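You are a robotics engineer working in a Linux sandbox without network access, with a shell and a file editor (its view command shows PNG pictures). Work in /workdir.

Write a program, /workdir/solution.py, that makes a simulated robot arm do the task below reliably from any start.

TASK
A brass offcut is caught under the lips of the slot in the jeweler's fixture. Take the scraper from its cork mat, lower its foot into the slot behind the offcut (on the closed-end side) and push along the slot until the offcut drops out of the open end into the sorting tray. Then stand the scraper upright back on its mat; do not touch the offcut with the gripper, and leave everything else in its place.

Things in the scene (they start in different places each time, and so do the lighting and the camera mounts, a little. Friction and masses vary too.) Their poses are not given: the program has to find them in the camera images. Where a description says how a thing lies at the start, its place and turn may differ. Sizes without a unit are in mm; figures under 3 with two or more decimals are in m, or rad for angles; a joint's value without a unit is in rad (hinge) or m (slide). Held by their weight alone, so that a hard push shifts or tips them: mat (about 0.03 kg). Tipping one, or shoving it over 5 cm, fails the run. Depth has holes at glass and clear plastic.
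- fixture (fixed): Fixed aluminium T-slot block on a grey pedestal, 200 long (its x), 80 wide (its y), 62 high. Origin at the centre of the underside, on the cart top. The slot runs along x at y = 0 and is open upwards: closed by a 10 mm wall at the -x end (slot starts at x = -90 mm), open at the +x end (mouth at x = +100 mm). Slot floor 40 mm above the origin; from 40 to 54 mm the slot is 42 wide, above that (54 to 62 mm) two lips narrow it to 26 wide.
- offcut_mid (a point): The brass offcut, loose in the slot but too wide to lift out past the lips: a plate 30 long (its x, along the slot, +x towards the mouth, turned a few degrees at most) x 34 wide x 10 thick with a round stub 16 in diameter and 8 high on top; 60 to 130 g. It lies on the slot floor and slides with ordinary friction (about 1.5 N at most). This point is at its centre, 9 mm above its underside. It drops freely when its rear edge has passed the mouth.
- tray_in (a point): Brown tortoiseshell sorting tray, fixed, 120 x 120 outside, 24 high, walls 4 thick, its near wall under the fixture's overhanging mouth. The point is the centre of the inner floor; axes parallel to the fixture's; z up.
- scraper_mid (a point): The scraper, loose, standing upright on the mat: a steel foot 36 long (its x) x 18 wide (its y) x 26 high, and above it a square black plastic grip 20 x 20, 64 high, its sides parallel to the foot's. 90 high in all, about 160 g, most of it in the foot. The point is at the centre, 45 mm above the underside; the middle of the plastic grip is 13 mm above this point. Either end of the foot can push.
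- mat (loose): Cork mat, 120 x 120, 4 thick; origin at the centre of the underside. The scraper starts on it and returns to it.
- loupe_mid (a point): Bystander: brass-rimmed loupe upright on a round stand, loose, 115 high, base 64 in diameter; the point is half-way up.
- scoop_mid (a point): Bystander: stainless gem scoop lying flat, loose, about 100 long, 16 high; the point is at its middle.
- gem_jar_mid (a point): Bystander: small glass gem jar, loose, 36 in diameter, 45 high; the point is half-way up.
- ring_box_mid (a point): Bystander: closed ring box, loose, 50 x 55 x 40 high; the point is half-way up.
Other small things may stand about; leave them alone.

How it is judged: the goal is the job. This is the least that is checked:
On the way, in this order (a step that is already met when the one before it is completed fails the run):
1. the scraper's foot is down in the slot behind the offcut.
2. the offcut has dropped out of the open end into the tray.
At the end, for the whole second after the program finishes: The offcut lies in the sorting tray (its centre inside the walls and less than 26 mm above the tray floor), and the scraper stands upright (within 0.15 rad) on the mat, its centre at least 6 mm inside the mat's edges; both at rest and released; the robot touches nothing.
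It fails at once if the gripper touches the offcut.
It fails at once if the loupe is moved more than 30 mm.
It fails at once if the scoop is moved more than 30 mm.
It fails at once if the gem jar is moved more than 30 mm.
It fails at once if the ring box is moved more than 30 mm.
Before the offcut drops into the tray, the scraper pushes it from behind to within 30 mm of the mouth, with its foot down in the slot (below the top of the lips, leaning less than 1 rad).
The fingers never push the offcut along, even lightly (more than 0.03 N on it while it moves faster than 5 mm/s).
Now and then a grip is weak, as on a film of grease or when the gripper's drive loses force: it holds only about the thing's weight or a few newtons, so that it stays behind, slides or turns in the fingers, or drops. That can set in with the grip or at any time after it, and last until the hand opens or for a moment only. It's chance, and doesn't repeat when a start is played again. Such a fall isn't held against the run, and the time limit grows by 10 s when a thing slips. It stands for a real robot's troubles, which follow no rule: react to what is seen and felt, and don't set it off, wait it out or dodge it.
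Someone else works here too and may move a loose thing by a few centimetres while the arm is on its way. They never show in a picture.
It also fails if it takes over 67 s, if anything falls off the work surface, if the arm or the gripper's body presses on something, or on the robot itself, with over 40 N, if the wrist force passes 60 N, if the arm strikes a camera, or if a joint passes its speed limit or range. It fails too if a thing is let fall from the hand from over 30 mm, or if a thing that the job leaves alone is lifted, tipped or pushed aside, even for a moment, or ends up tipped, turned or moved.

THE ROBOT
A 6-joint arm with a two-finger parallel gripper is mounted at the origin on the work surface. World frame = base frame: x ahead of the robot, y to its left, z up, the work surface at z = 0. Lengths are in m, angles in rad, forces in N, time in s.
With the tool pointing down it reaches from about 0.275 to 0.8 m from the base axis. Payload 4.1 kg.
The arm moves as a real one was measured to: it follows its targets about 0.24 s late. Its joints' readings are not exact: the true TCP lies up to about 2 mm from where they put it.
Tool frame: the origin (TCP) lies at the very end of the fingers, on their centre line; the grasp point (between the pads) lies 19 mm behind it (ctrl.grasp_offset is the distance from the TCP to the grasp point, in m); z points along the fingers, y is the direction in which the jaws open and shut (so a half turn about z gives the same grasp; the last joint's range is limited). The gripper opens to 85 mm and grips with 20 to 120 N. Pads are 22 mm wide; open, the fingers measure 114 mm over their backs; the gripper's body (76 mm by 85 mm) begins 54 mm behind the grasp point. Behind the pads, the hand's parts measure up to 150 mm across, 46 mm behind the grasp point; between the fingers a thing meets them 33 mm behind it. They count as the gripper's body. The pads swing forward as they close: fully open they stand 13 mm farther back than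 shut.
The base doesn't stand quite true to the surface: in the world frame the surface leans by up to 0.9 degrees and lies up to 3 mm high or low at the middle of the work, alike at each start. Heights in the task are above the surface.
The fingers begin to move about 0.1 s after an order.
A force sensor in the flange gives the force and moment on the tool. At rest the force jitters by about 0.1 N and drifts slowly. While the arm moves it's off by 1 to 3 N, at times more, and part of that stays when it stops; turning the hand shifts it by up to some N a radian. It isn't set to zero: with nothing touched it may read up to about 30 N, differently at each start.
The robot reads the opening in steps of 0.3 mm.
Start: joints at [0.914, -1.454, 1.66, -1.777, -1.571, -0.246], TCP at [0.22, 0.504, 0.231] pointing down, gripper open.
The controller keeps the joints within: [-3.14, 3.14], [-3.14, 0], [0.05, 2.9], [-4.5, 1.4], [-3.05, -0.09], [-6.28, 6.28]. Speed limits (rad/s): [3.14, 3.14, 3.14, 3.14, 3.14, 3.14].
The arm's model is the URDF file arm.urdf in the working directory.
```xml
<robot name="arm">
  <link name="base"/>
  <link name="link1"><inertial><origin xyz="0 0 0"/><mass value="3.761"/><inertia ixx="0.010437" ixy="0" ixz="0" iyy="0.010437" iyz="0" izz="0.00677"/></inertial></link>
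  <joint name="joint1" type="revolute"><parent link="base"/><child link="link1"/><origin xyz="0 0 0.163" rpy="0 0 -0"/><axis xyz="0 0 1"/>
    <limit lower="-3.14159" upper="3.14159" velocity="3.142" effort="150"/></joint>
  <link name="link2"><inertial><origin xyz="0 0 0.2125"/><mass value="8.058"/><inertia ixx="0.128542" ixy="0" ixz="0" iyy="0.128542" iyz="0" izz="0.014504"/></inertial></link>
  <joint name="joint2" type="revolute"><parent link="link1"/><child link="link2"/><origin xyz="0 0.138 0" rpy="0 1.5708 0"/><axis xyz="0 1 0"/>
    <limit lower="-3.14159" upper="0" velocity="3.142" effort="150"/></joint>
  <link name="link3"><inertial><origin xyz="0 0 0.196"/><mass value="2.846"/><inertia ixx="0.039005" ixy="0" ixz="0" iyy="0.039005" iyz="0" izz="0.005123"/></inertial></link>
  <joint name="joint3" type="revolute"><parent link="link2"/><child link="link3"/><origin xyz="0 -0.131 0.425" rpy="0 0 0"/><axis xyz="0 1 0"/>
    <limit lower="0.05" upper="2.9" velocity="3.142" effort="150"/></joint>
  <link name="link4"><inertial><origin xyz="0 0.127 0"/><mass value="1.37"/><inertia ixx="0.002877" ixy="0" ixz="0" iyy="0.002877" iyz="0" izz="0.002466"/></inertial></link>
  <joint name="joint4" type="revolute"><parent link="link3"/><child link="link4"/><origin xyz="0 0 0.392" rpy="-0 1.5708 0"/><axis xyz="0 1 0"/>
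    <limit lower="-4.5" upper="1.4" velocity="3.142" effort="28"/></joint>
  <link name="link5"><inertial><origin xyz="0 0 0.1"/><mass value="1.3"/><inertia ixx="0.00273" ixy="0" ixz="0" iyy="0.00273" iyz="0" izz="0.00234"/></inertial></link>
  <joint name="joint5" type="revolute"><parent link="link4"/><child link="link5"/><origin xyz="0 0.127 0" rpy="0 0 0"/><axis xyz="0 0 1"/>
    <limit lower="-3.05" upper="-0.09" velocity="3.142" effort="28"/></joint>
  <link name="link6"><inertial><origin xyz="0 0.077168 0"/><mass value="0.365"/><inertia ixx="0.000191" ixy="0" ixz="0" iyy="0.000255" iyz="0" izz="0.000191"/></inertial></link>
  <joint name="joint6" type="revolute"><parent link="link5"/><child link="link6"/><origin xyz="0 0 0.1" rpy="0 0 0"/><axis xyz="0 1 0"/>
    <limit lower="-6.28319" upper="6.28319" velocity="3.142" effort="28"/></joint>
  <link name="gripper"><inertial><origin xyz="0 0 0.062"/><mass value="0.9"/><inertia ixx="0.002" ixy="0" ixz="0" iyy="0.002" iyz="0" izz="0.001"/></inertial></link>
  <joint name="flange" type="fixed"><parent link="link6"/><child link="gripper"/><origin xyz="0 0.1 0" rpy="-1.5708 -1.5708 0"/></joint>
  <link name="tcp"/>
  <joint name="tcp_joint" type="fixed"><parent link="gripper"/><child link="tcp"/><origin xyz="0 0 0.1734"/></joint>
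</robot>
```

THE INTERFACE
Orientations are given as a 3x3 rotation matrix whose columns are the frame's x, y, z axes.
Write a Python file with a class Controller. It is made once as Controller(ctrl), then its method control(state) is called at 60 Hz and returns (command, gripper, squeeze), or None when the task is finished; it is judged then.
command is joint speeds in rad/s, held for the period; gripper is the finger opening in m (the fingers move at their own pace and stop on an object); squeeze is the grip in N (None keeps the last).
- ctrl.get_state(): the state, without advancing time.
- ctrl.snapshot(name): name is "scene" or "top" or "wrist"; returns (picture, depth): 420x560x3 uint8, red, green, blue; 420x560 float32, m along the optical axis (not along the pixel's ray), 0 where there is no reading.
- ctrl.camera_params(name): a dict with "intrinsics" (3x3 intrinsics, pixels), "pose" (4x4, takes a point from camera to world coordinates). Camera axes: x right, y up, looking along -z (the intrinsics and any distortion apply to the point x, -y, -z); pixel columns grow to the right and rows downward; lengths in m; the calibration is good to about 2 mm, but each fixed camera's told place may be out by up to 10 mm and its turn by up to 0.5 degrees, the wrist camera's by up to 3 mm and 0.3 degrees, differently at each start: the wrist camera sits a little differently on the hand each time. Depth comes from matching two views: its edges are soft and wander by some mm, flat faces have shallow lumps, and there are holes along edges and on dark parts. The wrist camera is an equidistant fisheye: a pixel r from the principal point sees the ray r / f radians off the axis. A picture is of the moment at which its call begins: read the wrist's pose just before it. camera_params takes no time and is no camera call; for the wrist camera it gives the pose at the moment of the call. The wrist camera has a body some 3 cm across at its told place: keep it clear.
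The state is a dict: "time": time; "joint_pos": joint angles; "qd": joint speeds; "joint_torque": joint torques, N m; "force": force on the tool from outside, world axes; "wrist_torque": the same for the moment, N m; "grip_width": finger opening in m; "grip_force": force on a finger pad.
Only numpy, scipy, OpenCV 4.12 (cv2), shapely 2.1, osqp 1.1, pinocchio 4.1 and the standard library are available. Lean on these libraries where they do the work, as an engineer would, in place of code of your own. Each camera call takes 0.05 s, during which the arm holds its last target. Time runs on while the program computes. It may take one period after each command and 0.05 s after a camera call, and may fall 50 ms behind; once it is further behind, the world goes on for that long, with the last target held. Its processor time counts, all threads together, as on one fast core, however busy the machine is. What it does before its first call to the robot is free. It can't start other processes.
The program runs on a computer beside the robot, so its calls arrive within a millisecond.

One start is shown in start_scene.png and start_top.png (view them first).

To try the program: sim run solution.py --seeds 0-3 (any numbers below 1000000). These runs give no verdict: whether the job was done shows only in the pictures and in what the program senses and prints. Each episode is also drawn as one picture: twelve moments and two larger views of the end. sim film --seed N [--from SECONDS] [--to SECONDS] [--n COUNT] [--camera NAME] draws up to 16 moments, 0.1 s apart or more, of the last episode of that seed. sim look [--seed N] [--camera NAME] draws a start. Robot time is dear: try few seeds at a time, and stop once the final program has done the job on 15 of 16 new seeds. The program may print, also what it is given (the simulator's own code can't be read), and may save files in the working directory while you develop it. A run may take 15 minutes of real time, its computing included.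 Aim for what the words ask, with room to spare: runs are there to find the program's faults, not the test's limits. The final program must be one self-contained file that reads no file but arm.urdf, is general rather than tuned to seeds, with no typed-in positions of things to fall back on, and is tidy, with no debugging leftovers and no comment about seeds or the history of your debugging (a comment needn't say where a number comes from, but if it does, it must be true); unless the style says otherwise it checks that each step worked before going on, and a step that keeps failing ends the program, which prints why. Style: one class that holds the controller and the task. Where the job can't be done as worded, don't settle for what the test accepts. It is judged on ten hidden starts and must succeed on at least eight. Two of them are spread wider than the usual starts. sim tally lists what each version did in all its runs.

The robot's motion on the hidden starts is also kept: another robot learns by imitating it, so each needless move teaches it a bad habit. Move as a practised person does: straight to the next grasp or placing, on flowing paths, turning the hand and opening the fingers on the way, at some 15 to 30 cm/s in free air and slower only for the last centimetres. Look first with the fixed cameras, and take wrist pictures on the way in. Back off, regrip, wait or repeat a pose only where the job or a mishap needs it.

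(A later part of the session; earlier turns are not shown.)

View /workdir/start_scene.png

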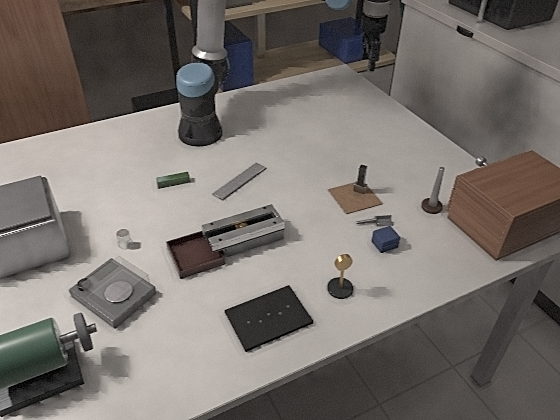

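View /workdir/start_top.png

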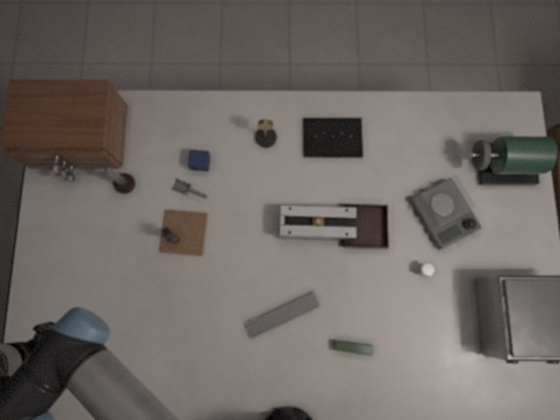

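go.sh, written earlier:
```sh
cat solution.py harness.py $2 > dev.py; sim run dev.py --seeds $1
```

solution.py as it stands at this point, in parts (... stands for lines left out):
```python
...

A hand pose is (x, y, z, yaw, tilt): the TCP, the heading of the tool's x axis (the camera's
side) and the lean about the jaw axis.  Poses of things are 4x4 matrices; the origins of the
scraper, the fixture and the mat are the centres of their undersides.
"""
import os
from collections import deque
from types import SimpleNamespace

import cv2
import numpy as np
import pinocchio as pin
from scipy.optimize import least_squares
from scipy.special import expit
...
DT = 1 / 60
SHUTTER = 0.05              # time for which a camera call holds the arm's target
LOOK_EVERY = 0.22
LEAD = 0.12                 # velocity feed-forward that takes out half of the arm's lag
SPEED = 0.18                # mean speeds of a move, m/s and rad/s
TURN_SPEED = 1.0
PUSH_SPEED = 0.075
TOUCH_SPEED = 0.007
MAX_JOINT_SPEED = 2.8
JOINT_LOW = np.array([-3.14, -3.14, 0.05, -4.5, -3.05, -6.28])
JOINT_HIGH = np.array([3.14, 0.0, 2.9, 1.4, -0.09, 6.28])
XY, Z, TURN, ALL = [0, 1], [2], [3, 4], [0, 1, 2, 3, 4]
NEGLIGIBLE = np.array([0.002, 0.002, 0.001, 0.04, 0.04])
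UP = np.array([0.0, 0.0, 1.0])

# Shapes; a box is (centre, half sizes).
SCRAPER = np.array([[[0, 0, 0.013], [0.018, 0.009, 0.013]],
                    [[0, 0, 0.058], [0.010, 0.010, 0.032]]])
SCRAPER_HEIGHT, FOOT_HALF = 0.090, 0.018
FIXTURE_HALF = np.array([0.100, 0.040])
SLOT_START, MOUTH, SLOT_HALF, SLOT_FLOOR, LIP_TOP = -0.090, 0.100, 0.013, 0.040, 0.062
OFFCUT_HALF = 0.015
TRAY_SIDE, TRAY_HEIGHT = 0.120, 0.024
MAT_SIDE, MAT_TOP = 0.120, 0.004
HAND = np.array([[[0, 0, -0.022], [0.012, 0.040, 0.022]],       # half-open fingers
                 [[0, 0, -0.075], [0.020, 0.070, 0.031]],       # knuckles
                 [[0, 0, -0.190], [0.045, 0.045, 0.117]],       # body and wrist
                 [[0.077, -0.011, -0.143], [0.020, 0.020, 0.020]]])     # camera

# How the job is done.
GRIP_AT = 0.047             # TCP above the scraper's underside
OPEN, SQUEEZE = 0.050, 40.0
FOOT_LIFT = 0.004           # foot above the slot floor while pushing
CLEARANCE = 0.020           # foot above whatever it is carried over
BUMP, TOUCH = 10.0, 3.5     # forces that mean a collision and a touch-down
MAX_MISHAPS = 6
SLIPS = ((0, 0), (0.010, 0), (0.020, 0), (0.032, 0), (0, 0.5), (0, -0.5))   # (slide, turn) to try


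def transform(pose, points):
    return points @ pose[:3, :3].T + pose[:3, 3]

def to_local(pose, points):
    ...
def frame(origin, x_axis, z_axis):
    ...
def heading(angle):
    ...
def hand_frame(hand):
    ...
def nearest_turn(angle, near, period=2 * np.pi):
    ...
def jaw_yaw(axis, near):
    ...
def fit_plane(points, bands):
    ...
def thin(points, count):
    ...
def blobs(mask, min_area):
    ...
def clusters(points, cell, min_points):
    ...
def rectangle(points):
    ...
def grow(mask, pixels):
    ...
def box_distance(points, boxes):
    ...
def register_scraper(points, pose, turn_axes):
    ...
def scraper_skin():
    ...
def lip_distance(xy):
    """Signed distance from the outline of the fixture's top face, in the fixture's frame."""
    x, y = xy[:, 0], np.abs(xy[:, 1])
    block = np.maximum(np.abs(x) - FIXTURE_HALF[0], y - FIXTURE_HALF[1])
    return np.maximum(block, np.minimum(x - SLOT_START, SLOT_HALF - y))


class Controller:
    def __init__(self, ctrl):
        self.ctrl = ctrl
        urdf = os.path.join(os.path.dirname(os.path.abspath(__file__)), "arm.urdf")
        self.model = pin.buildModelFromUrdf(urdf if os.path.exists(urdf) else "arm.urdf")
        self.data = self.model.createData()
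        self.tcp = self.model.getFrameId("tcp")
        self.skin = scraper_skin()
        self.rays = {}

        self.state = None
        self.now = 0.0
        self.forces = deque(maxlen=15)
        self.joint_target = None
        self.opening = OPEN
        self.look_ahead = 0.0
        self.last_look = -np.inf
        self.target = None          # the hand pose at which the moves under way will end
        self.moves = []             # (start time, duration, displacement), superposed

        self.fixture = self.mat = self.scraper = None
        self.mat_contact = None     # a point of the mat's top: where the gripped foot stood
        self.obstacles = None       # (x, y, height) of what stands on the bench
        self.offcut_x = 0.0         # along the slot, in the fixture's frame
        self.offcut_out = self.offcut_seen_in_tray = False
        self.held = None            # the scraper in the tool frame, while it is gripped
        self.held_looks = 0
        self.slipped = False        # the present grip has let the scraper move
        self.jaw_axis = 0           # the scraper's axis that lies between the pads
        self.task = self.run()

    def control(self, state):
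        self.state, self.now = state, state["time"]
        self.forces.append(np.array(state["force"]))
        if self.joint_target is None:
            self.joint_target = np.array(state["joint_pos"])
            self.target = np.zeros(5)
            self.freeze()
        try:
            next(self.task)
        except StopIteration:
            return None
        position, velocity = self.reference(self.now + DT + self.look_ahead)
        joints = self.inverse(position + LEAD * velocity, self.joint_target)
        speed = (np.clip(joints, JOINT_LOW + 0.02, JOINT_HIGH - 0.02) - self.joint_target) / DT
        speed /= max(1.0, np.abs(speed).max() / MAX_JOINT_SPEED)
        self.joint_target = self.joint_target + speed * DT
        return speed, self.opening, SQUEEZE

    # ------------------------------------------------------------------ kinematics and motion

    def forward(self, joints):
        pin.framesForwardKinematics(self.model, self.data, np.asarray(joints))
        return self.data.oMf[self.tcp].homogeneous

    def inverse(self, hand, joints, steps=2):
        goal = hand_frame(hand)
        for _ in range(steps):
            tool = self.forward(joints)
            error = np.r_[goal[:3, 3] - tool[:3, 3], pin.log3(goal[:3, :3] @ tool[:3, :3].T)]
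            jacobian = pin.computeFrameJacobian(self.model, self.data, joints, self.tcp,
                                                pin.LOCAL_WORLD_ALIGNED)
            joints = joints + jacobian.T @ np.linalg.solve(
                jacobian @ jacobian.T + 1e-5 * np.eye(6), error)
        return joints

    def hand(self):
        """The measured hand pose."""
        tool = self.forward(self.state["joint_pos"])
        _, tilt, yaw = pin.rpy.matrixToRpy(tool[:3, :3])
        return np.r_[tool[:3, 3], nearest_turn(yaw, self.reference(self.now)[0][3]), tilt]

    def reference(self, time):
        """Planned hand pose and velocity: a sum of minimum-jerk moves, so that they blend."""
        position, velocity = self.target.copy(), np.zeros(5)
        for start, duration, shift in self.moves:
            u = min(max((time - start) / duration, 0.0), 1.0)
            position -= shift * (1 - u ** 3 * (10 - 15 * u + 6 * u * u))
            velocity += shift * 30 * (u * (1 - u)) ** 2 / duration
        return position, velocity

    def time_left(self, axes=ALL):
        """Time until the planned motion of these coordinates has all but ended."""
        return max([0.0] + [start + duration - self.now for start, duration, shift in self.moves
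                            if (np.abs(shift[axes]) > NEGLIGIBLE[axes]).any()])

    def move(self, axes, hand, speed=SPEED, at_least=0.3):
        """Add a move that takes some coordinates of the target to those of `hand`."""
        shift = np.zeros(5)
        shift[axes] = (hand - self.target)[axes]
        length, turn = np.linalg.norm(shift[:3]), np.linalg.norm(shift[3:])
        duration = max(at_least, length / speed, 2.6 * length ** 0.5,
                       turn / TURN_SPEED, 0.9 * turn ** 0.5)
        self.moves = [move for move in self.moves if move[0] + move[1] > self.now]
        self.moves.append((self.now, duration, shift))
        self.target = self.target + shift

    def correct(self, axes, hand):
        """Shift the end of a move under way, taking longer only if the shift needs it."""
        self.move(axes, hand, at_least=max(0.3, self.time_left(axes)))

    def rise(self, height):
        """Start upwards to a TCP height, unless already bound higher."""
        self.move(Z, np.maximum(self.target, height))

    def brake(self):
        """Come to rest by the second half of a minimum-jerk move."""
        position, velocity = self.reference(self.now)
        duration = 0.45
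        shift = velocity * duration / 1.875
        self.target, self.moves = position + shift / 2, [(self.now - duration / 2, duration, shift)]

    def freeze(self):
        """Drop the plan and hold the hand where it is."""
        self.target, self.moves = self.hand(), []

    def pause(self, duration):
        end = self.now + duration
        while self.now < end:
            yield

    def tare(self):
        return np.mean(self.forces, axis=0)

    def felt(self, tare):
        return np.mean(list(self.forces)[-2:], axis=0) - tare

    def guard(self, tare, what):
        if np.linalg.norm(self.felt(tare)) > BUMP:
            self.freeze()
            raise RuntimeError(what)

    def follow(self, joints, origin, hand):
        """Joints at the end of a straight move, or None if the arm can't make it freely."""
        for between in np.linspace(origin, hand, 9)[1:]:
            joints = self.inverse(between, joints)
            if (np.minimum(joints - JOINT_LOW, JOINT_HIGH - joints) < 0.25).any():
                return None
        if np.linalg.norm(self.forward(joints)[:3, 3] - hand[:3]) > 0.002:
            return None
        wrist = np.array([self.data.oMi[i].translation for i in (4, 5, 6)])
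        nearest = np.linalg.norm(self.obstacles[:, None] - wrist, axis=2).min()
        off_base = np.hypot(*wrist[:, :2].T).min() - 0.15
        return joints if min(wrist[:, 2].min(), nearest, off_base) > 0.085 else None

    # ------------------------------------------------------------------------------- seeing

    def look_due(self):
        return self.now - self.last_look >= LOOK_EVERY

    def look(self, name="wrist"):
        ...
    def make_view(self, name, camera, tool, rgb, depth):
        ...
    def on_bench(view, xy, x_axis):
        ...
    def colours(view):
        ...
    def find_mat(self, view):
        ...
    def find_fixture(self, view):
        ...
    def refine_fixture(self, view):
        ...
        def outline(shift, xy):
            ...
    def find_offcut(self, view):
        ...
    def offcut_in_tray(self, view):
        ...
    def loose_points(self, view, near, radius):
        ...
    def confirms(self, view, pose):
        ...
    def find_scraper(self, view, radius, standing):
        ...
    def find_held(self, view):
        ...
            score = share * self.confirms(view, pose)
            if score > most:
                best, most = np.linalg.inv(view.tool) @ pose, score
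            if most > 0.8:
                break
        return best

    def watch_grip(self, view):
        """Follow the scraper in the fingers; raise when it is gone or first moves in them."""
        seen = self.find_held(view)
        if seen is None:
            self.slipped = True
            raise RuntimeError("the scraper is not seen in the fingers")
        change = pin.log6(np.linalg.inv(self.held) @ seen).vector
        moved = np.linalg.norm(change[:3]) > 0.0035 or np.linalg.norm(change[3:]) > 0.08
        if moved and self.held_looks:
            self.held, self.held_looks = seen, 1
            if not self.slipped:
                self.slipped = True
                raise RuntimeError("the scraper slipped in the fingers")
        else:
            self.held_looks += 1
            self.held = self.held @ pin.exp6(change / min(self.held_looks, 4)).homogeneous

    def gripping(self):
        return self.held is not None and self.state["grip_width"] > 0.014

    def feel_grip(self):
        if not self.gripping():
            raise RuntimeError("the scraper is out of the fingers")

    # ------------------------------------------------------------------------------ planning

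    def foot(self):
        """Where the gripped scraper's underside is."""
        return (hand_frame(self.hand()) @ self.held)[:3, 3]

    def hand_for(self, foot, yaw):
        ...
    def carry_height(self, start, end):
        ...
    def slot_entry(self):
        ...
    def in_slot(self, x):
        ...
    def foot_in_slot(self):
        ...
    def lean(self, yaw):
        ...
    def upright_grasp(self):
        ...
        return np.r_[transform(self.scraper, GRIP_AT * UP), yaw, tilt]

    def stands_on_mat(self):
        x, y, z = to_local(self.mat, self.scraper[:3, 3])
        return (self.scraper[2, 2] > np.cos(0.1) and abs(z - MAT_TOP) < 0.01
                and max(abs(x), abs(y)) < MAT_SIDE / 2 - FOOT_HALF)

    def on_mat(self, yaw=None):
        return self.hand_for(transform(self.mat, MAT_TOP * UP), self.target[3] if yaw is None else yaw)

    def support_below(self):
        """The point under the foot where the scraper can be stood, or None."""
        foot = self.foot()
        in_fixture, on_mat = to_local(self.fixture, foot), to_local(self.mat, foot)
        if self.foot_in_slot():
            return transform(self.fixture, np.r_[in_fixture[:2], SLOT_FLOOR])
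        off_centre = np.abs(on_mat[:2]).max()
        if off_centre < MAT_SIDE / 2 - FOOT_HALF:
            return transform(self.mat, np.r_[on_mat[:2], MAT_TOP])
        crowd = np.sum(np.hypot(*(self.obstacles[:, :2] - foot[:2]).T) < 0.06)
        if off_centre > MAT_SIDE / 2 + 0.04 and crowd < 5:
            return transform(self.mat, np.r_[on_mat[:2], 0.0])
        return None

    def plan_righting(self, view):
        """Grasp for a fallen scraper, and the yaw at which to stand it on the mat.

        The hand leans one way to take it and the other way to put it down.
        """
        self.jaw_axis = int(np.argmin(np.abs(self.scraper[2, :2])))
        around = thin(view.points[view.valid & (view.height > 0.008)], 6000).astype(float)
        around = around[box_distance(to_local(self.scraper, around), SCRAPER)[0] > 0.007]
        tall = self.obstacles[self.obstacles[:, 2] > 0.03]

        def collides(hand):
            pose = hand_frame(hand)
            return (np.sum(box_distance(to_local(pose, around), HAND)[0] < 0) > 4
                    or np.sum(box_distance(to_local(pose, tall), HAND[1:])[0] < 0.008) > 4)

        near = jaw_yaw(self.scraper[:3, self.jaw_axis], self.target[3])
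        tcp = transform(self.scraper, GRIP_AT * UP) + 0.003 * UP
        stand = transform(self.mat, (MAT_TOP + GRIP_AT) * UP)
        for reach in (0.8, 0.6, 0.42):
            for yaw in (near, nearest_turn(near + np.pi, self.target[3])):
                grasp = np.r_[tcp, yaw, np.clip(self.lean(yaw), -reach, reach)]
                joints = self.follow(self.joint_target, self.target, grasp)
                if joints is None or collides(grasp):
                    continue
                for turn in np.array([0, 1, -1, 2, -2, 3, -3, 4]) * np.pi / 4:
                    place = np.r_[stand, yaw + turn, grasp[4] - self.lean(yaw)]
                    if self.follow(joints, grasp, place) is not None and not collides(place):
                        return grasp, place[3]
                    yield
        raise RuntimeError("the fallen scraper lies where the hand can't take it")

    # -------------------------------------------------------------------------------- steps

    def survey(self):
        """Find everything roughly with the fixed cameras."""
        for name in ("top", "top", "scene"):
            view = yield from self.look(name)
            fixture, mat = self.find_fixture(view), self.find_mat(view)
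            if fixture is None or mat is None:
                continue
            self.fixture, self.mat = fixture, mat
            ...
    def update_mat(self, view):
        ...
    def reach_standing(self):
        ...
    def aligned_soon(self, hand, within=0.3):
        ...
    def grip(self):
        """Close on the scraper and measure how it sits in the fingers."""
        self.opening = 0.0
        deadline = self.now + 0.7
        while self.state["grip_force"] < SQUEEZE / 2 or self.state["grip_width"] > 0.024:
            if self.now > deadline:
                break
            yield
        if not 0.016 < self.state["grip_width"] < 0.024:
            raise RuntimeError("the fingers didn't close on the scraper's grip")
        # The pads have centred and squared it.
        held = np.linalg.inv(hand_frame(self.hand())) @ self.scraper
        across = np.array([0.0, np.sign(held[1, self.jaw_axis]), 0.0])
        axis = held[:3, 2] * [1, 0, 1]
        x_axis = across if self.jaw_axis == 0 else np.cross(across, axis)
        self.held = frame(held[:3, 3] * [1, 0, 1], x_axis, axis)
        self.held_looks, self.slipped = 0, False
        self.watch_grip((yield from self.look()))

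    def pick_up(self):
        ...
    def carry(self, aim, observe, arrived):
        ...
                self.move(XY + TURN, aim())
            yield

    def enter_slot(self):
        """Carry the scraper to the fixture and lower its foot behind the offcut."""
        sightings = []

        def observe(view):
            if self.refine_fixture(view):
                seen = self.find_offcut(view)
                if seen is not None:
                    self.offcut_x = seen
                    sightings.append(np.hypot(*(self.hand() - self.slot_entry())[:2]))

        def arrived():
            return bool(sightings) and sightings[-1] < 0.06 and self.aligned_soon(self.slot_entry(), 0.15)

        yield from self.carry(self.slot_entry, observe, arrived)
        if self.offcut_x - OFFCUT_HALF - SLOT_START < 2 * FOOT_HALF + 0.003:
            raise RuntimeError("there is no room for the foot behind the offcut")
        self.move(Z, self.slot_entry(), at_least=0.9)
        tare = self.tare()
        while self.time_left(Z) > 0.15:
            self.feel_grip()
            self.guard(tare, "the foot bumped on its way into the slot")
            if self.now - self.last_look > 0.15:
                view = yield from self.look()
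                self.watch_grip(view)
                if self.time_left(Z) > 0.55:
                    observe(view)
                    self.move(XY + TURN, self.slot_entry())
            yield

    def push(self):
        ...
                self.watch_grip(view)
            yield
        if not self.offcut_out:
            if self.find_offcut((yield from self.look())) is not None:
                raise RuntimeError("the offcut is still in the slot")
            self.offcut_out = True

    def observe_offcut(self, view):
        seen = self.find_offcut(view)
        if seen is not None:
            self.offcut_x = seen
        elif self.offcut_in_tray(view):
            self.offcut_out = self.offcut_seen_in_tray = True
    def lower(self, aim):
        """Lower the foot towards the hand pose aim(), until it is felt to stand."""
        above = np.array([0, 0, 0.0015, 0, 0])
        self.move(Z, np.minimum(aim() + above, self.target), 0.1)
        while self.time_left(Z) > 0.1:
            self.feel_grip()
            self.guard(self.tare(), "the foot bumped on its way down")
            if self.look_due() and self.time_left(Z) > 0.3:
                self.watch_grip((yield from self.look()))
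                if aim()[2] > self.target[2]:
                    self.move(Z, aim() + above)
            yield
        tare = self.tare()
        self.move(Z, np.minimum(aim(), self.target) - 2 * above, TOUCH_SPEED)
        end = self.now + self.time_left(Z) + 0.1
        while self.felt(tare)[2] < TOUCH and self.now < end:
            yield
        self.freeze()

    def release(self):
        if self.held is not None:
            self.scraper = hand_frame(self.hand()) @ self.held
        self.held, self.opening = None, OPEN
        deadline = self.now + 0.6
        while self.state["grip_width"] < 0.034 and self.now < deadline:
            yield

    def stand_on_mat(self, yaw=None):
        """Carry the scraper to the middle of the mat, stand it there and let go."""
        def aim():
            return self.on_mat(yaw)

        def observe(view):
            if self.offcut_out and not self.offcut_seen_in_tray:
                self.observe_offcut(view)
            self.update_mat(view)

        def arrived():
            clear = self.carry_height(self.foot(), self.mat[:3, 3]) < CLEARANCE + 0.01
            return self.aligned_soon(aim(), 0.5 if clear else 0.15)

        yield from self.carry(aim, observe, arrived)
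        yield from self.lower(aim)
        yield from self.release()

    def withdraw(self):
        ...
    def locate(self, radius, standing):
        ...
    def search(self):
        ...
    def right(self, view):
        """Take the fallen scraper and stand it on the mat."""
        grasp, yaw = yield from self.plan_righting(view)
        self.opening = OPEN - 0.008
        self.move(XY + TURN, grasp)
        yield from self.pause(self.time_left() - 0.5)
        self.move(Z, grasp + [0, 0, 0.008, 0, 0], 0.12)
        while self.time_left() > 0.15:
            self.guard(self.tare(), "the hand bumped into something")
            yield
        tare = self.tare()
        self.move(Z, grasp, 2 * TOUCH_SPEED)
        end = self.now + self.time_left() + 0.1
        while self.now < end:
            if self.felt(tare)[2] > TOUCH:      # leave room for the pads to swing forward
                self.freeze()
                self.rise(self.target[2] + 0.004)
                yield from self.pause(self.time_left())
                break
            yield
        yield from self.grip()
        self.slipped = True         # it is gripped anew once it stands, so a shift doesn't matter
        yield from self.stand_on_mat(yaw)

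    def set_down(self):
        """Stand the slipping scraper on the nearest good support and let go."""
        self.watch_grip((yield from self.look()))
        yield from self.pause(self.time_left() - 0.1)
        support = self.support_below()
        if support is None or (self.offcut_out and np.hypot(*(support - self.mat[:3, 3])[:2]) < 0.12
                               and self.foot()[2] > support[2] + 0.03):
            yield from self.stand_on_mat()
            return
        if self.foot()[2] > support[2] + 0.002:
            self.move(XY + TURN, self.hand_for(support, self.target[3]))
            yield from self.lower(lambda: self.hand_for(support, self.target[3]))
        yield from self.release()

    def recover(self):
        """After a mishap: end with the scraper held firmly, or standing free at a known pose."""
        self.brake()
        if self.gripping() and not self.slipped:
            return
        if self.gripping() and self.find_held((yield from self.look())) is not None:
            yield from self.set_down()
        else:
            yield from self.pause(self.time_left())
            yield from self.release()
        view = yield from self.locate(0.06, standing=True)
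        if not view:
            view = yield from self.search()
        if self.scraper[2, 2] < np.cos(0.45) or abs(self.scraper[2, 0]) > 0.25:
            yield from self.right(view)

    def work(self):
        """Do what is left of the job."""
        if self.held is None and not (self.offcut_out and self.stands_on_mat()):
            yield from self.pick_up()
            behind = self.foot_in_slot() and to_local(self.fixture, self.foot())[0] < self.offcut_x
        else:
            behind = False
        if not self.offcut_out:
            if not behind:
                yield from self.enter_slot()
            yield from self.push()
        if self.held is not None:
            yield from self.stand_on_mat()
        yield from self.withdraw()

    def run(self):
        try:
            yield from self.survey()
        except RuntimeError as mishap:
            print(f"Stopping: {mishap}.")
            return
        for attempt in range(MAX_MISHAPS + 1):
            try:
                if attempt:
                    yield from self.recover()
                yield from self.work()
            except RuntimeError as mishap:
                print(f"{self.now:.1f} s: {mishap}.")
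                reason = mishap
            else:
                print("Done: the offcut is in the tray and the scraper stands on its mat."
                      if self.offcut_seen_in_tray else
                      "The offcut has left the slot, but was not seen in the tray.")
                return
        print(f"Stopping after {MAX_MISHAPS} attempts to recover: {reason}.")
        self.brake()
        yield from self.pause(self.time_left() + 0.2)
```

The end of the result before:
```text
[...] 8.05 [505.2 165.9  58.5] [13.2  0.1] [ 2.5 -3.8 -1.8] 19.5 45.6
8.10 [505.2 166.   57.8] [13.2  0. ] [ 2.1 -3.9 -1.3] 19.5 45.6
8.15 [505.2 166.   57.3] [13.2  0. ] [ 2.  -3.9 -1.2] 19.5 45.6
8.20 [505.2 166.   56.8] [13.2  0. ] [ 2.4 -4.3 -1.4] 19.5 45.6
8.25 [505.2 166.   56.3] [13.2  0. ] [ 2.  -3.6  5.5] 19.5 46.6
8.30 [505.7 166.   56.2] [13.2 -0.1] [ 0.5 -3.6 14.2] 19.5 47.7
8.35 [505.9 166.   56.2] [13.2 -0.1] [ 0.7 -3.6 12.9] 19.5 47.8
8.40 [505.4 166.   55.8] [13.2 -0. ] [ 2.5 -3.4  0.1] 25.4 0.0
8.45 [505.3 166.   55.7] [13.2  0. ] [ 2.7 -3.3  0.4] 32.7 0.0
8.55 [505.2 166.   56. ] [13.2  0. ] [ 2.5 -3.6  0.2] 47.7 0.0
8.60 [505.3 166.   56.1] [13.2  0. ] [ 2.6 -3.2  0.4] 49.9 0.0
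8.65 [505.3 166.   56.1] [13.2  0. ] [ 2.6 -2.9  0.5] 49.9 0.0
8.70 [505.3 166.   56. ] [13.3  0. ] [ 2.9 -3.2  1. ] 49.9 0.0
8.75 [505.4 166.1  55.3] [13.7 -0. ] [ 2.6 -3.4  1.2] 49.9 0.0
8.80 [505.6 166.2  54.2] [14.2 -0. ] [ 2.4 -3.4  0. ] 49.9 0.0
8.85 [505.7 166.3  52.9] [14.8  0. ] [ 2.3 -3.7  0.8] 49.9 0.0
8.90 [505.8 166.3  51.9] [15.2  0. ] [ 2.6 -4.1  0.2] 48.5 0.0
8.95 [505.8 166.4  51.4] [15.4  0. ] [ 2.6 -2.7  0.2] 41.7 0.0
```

```bash
cd /workdir; rm data/r_* data/p_*; python3 - <<'E'
s=open('solution.py').read()
def rep(a,b,new):
    global s
    i=s.index(a);j=s.index(b,i) if b else len(s);s=s[:i]+new+s[j:]
def sub(a,b):
    global s
    assert s.count(a)==1,a
    s=s.replace(a,b)
rep("HAND = np","\n# How the job",'''FINGER_LENGTH, FINGER_THICKNESS = 0.040, 0.014
HAND = np.array([[[0, 0, -0.050], [0.018, 0.050, 0.010]],       # finger links
                 [[0, 0, -0.083], [0.020, 0.070, 0.023]],       # knuckles
                 [[0, 0, -0.190], [0.043, 0.045, 0.117]],       # body and wrist
                 [[0.077, -0.011, -0.143], [0.020, 0.020, 0.020]]])     # camera
''')
sub("MAX_MISHAPS = 6","MAX_MISHAPS = 12\nGIVE_UP_AT = 64.0")
sub("OPEN, SQUEEZE = 0.050, 40.0","OPEN, SQUEEZE, WEAK = 0.050, 40.0, 28.0")
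sub("        self.slipped = False        # the present grip has let the scraper move\n",
"""        self.slips = 0              # times the scraper was seen to move in the present grip
        self.weak = False           # the present grip is known to be weak and is being given up
        self.bumped = False
        self.mat_yaw = None         # the yaw at which a leaning hand can reach the mat
""")
sub("""            self.freeze()
            raise RuntimeError(what)""","""            self.freeze()
            self.bumped = True
            raise RuntimeError(what)""")
rep("    def watch_grip","    # ----------------------------------------------------------------------",'''    def track_held(self, view):
        """Follow the scraper in the fingers.  Returns whether it has moved in them."""
        seen = self.find_held(view)
        if seen is None:
            raise RuntimeError("the scraper is not seen in the fingers")
        change = pin.log6(np.linalg.inv(self.held) @ seen).vector
        moved = self.held_looks > 0 and (np.linalg.norm(change[:3]) > 0.0035
                                         or np.linalg.norm(change[3:]) > 0.08)
        self.slips += moved
        self.held_looks = 1 if moved else self.held_looks + 1
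        self.held = self.held @ pin.exp6(change / min(self.held_looks, 4)).homogeneous
        return moved

    def watch_grip(self, view):
        if self.track_held(view):
            raise RuntimeError("the scraper slipped in the fingers")

    def gripping(self):
        return self.held is not None and self.state["grip_width"] > 0.016

    def feel_grip(self):
        if not self.gripping():
            raise RuntimeError("the scraper is out of the fingers")
        if self.state["grip_force"] < WEAK and not self.weak:
            raise RuntimeError("the grip has gone weak")

    def grip_is_good(self):
        """Firm, and with the scraper straight and deep enough in the fingers to go on."""
        return (self.state["grip_force"] >= WEAK and not self.weak and self.slips < 3
                and self.jaw_axis == 0 and -self.held[2, 2] > np.cos(0.15)
                and self.held[2, 3] < GRIP_AT + 0.02
                and abs(to_local(self.held, np.zeros(3))[1]) < 0.007)

''')
rep("    def support_below","    def plan_righting",'''    def surface_under(self, point):
        """The point of the bench, the mat or the fixture that lies under a point."""
        x, y, _ = to_local(self.fixture, point)
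        if abs(x) < FIXTURE_HALF[0] and abs(y) < FIXTURE_HALF[1]:
            in_slot = x > SLOT_START and abs(y) < SLOT_HALF
            return transform(self.fixture, np.array([x, y, SLOT_FLOOR if in_slot else LIP_TOP]))
        x, y, _ = to_local(self.mat, point)
        return transform(self.mat, np.array([x, y, MAT_TOP * (max(abs(x), abs(y)) < MAT_SIDE / 2)]))

    def held_rests(self):
        """Whether the gripped scraper is down on something."""
        foot = transform(hand_frame(self.hand()) @ self.held, FOOT_CORNERS)
        return min(corner[2] - self.surface_under(corner)[2] for corner in foot) < 0.002

    def support_below(self):
        """The point under the foot, where the hand is coming to rest, if it can be stood there."""
        scraper = hand_frame(self.target) @ self.held
        foot = scraper[:3, 3]
        x, y, _ = to_local(self.fixture, foot)
        last_x = MOUTH - 0.010 if self.offcut_out else self.offcut_x - OFFCUT_HALF - FOOT_HALF
        fits_slot = (SLOT_START + FOOT_HALF < x < last_x and abs(y) < 0.003
                     and abs(scraper[:3, 0] @ self.fixture[:3, 1]) < 0.05)
        off_mat = np.abs(to_local(self.mat, foot)[:2]).max() - MAT_SIDE / 2
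        crowd = np.sum(np.hypot(*(self.obstacles[:, :2] - foot[:2]).T) < 0.05)
        free_bench = off_mat > 0.025 and crowd < 5
        if self.foot_in_slot() or fits_slot or off_mat < -FOOT_HALF or free_bench:
            return self.surface_under(foot)
        return None

''')
sub("SCRAPER_HEIGHT, FOOT_HALF =","FOOT_CORNERS = SCRAPER[0, 0] + SCRAPER[0, 1] * (2 * np.array(list(np.ndindex(2, 2, 2))) - 1)\nSCRAPER_HEIGHT, FOOT_HALF =")
rep("    def on_mat(","    def surface_under",'''    def on_mat(self):
        yaw = self.target[3] if self.mat_yaw is None else self.mat_yaw
        return self.hand_for(transform(self.mat, MAT_TOP * UP), yaw)

''')
rep("    def plan_righting","    # ----------------------------------------------------------------------",'''    def plan_righting(self, view):
        """Grasp and finger opening for a fallen scraper, and the yaw at which to stand it up.

        The hand leans one way to take it and the other way to put it down.
        """
        self.jaw_axis = int(np.argmin(np.abs(self.scraper[2, :2])))
        around = thin(view.points[view.valid & (view.height > 0.008)], 6000).astype(float)
        around = around[box_distance(to_local(self.scraper, around), SCRAPER)[0] > 0.007]
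        tall = self.obstacles[self.obstacles[:, 2] > 0.03]

        def collides(hand, opening):
            pose = hand_frame(hand)
            fingers = [[0, 0, -FINGER_LENGTH / 2],
                       [0.011, opening / 2 + FINGER_THICKNESS, FINGER_LENGTH / 2]]
            seen = box_distance(to_local(pose, around), np.vstack([[fingers], HAND]))[0]
            known = box_distance(to_local(pose, tall), HAND[2:])[0]
            return np.sum(seen < 0) > 4 or np.sum(known < 0.008) > 4

        near = jaw_yaw(self.scraper[:3, self.jaw_axis], self.target[3])
        tcp = transform(self.scraper, GRIP_AT * UP) + 0.003 * UP
        stand = transform(self.mat, (MAT_TOP + GRIP_AT) * UP)
        yaws = (near, nearest_turn(near + np.pi, self.target[3]))
        for opening, reach, yaw in product((0.042, 0.030), (0.8, 0.6, 0.42), yaws):
            yield
            grasp = np.r_[tcp, yaw, np.clip(self.lean(yaw), -reach, reach)]
            joints = self.follow(self.joint_target, self.target, grasp)
            if joints is None or collides(grasp, opening):
                continue
            for turn in np.array([0, 1, -1, 2, -2, 3, -3, 4]) * np.pi / 4:
                place = np.r_[stand, yaw + turn, grasp[4] - self.lean(yaw)]
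                if self.follow(joints, grasp, place) is not None and not collides(place, OPEN):
                    return grasp, opening, place[3]
                yield
        raise RuntimeError("the fallen scraper lies where the hand can't take it")

''')
sub("from types","from itertools import product\nfrom types")
rep("        deadline = self.now + 0.7","        # The pads have",'''        deadline = self.now + 0.6
        while self.state["grip_force"] < WEAK and self.now < deadline:
            yield
        if not 0.016 < self.state["grip_width"] < 0.024:
            raise RuntimeError("the fingers didn't close on the scraper's grip")
''')
sub("""        self.held_looks, self.slipped = 0, False
        self.watch_grip((yield from self.look()))""","""        self.held_looks, self.slips, self.weak, self.bumped = 0, 0, False, False
        self.track_held((yield from self.look()))
        self.feel_grip()""")
sub("""        yield from self.carry(self.slot_entry, observe, arrived)
""","""        yield from self.carry(self.slot_entry, observe, arrived)
        self.bumped = False
""")
sub("""                self.watch_grip((yield from self.look()))
                if aim()""","""                self.track_held((yield from self.look()))
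                if aim()""")
sub("""        while self.time_left(Z) > 0.1:
            self.feel_grip()
""","""        while self.time_left(Z) > 0.1:
            if not self.gripping():
                raise RuntimeError("the scraper is out of the fingers")
""")
sub("self.held, self.opening = None, OPEN","self.held, self.mat_yaw, self.opening = None, None, OPEN")
rep("    def stand_on_mat","        def observe",'''    def stand_on_mat(self):
        """Carry the scraper to the middle of the mat, stand it there and let go."""
''')
sub("""self.aligned_soon(aim(), 0.5 if clear else 0.15)

        yield from self.carry(aim, observe, arrived)
        yield from self.lower(aim)""","""self.aligned_soon(self.on_mat(), 0.5 if clear else 0.15)

        yield from self.carry(self.on_mat, observe, arrived)
        yield from self.lower(self.on_mat)""")
sub("""        grasp, yaw = yield from self.plan_righting(view)
        self.opening = OPEN - 0.008
""","""        grasp, self.opening, self.mat_yaw = yield from self.plan_righting(view)
""")
rep("        self.slipped = True         # it is","    def run(",'''        yield from self.stand_on_mat()

    def set_down(self):
        """Stand the badly held scraper on the nearest good support and let go."""
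        self.weak = self.state["grip_force"] < WEAK
        support = self.support_below()
        if self.held_rests():
            yield from self.pause(self.time_left() - 0.1)
        elif support is None or abs(self.hand_for(support, 0.0)[4]) > 0.3:
            yield from self.stand_on_mat()
        else:
            self.move(XY + TURN, self.hand_for(support, self.target[3]))
            yield from self.lower(lambda: self.hand_for(support, self.target[3]))
        yield from self.release()

    def recover(self):
        """After a mishap: end with the scraper held well, or standing free at a known pose."""
        self.brake()
        view = yield from self.look()
        self.observe_offcut(view)
        if self.gripping() and self.find_held(view) is not None:
            self.track_held(view)
            if self.grip_is_good():
                return
            yield from self.set_down()
        else:
            yield from self.release()
            yield from self.pause(self.time_left() + 0.1)
        view = yield from self.locate(0.2, standing=False)
        if not view or self.scraper[2, 2] < np.cos(0.15):
            view = yield from self.search()
        if self.scraper[2, 2] < np.cos(0.15):
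            yield from self.right(view)

    def work(self):
        """Do what is left of the job."""
        if self.held is None and not (self.offcut_out and self.stands_on_mat()):
            yield from self.pick_up()
        if not self.offcut_out:
            behind = self.foot_in_slot() and to_local(self.fixture, self.foot())[0] < self.offcut_x
            if self.bumped or not behind:
                yield from self.enter_slot()
            yield from self.push()
        if self.held is not None:
            yield from self.stand_on_mat()
        yield from self.withdraw()

''')
sub("""                reason = mishap
""","""                reason = mishap
                if self.now > GIVE_UP_AT:
                    break
""")
sub('''f"Stopping after {MAX_MISHAPS} attempts to recover: {reason}."''','''f"Stopping, as recovery keeps failing: {reason}."''')
open('solution.py','w').write(s)
E
cat > drop.py <<'E'
# dev only: let go of the scraper once, at a random moment of a carry
import random as _r
_C1=Controller
class Controller(_C1):
    _t0=None;_n=0;_drop=None
    def carry(s,*a):
        s._n+=1
        if s._t0 is None and (s._n==2 or _r.random()<.5): s._t0=s.now+_r.uniform(.7,1.9)
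        yield from super().carry(*a)
    def _tamper(s,r):
        if s._t0 is not None and s._t0<s.now<s._t0+.3 and r[1]==0:
            if not s._drop: s._drop=1;print('FORCED DROP',round(s.now,2),'carry',s._n,'foot in fixture',to_local(s.fixture,s.foot()).round(3))
            return r[0],.023,r[2]
        return r
    def search(s):
        v=yield from super().search();print(round(s.now,1),'found',to_local(s.fixture,s.scraper[:3,3]).round(3),'axis',s.scraper[:3,2].round(2),'xz',s.scraper[2,0].round(2));return v
    def plan_righting(s,v):
        r=yield from super().plan_righting(v);print('plan',r);return r
E
bash go.sh 10-17 drop.py
```

```text
seed 10: ran (24.67 s, 0.11 s of it while the program computed)
  peaks (forces smoothed over 0.04 s; joint_speed as a share of its limit): {'wrist_N': 14.89, 'joint_speed': 0.68}
  printed:
    3.0 s: the grip has gone weak.
    FORCED DROP 4.56 carry 2 foot in fixture [-0.29  -0.231  0.036]
    4.7 s: the grip has gone weak.
    5.0 s: the scraper is not seen in the fingers.
    6.9 found [-0.287 -0.277  0.016] axis [-0.88  0.48  0.  ] xz -1.0
    plan (array([0.3758, 0.3132, 0.0228, 2.6449, 0.8   ]), 0.042, np.float64(2.6448904793027))
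    Done: the offcut is in the tray and the scraper stands on its mat.
    id 4e9a0 gap 0.125 cpu 0.038
seed 11: ran (15.29 s, 0.11 s of it while the program computed)
  peaks (forces smoothed over 0.04 s; joint_speed as a share of its limit): {'wrist_N': 13.9, 'joint_speed': 0.64}
  printed:
    FORCED DROP 7.48 carry 2 foot in fixture [ 0.079 -0.001  0.086]
    7.6 s: the grip has gone weak.
    7.7 s: the scraper slipped in the fingers.
    9.8 s: the scraper bumped into something.
    Done: the offcut is in the tray and the scraper stands on its mat.
    id a4aa1 gap 0.117 cpu 0.047
seed 12: stopped at 5.17 s: the force at the wrist passed 60 N (5.17 s, 0.05 s of it while the program computed)
  peaks (forces smoothed over 0.04 s; joint_speed as a share of its limit): {'wrist_N': 61.85, 'joint_speed': 0.65}
  printed:
    FORCED DROP 4.65 carry 1 foot in fixture [-0.012 -0.     0.081]
    4.8 s: the grip has gone weak.
    5.1 s: the foot bumped on its way down.
seed 13: ran (10.62 s, 0.05 s of it while the program computed)
  peaks (forces smoothed over 0.04 s; joint_speed as a share of its limit): {'wrist_N': 37.25, 'joint_speed': 0.27}
  printed:
    FORCED DROP 7.9 carry 2 foot in fixture [-0.149 -0.161  0.072]
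    Done: the offcut is in the tray and the scraper stands on its mat.
    id 60b04 gap 0.117 cpu 0.053
seed 14: stopped at 17.39 s: the force at the wrist passed 60 N (17.39 s, 0.05 s of it while the program computed)
  peaks (forces smoothed over 0.04 s; joint_speed as a share of its limit): {'wrist_N': 62.08, 'joint_speed': 0.76}
  printed:
    FORCED DROP 4.43 carry 1 foot in fixture [-0.25  -0.     0.083]
    4.6 s: the grip has gone weak.
    4.8 s: the scraper is not seen in the fingers.
    6.3 found [-0.154  0.003  0.018] axis [ 0.34  0.94 -0.01] xz -1.0
    plan (array([ 0.601 ,  0.1107,  0.0248,  4.3696, -0.8   ]), 0.042, np.float64(4.369565852338441))
    17.3 s: the foot bumped on its way into the slot.
    17.4 s: the scraper bumped into something.
seed 15: ran (27.27 s, 0.08 s of it while the program computed)
  peaks (forces smoothed over 0.04 s; joint_speed as a share of its limit): {'wrist_N': 13.59, 'joint_speed': 0.67}
  printed:
    FORCED DROP 7.32 carry 2 foot in fixture [ 0.063 -0.027  0.086]
    7.4 s: the grip has gone weak.
    7.6 s: the scraper slipped in the fingers.
    7.8 s: the scraper is out of the fingers.
    9.4 found [-0.008 -0.068  0.018] axis [-0.17  0.99  0.  ] xz -1.0
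    plan (array([ 0.5765,  0.1796,  0.0245, -1.4036, -0.8   ]), 0.042, np.float64(-1.403604376461435))
    12.6 s: the grip has gone weak.
    14.8 found [-0.01  -0.068  0.018] axis [-0.13  0.99 -0.01] xz -1.0
    plan (array([ 0.5808,  0.1787,  0.0245, -1.4413, -0.8   ]), 0.042, np.float64(-1.4412884102148513))
    17.6 s: the scraper slipped in the fingers.
    19.6 found [-0.038 -0.082  0.018] axis [-0.08  1.   -0.01] xz -1.0
    plan (array([ 0.5771,  0.2098,  0.0245, -1.4911, -0.8   ]), 0.042, np.float64(-1.4910511752505844))
    Done: the offcut is in the tray and the scraper stands on its mat.
    id 97ec0 gap 0.067 cpu 0.042
seed 16: ran (20.86 s, 0.06 s of it while the program computed)
  peaks (forces smoothed over 0.04 s; joint_speed as a share of its limit): {'wrist_N': 23.36, 'joint_speed': 0.76}
  printed:
    FORCED DROP 4.87 carry 1 foot in fixture [-0.05  -0.023  0.085]
    5.0 s: the grip has gone weak.
    5.3 s: the scraper is not seen in the fingers.
    7.0 found [-0.042 -0.008  0.057] axis [ 0.8  -0.05  0.6 ] xz 0.02
    plan (array([ 0.6133,  0.0367,  0.0911,  3.0587, -0.8   ]), 0.042, np.float64(3.05866886569312))
    Done: the offcut is in the tray and the scraper stands on its mat.
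    id 0aebf gap 0.067 cpu 0.044
seed 17: ran (17.77 s, 0.06 s of it while the program computed)
  peaks (forces smoothed over 0.04 s; joint_speed as a share of its limit): {'wrist_N': 11.33, 'joint_speed': 0.73}
  printed:
    FORCED DROP 7.63 carry 2 foot in fixture [ 0.033 -0.032  0.086]
    7.8 s: the grip has gone weak.
    7.9 s: the scraper slipped in the fingers.
    9.4 found [-0.03  -0.076  0.018] axis [-0.27 -0.96  0.01] xz -1.0
    plan (array([0.4702, 0.0022, 0.0262, 4.4399, 0.42  ]), 0.042, np.float64(4.439870839097706))
    Done: the offcut is in the tray and the scraper stands on its mat.
    id 26acd gap 0.067 cpu 0.034
seed 10 drawn, picture: /workdir/pics/film_38_10.png
seed 11 drawn, picture: /workdir/pics/film_38_11.png
seed 12 drawn, picture: /workdir/pics/film_38_12.png
seed 13 drawn, picture: /workdir/pics/film_38_13.png
seed 14 drawn, picture: /workdir/pics/film_38_14.png
seed 15 drawn, picture: /workdir/pics/film_38_15.png
seed 16 drawn, picture: /workdir/pics/film_38_16.png
seed 17 drawn, picture: /workdir/pics/film_38_17.png
8 run
```

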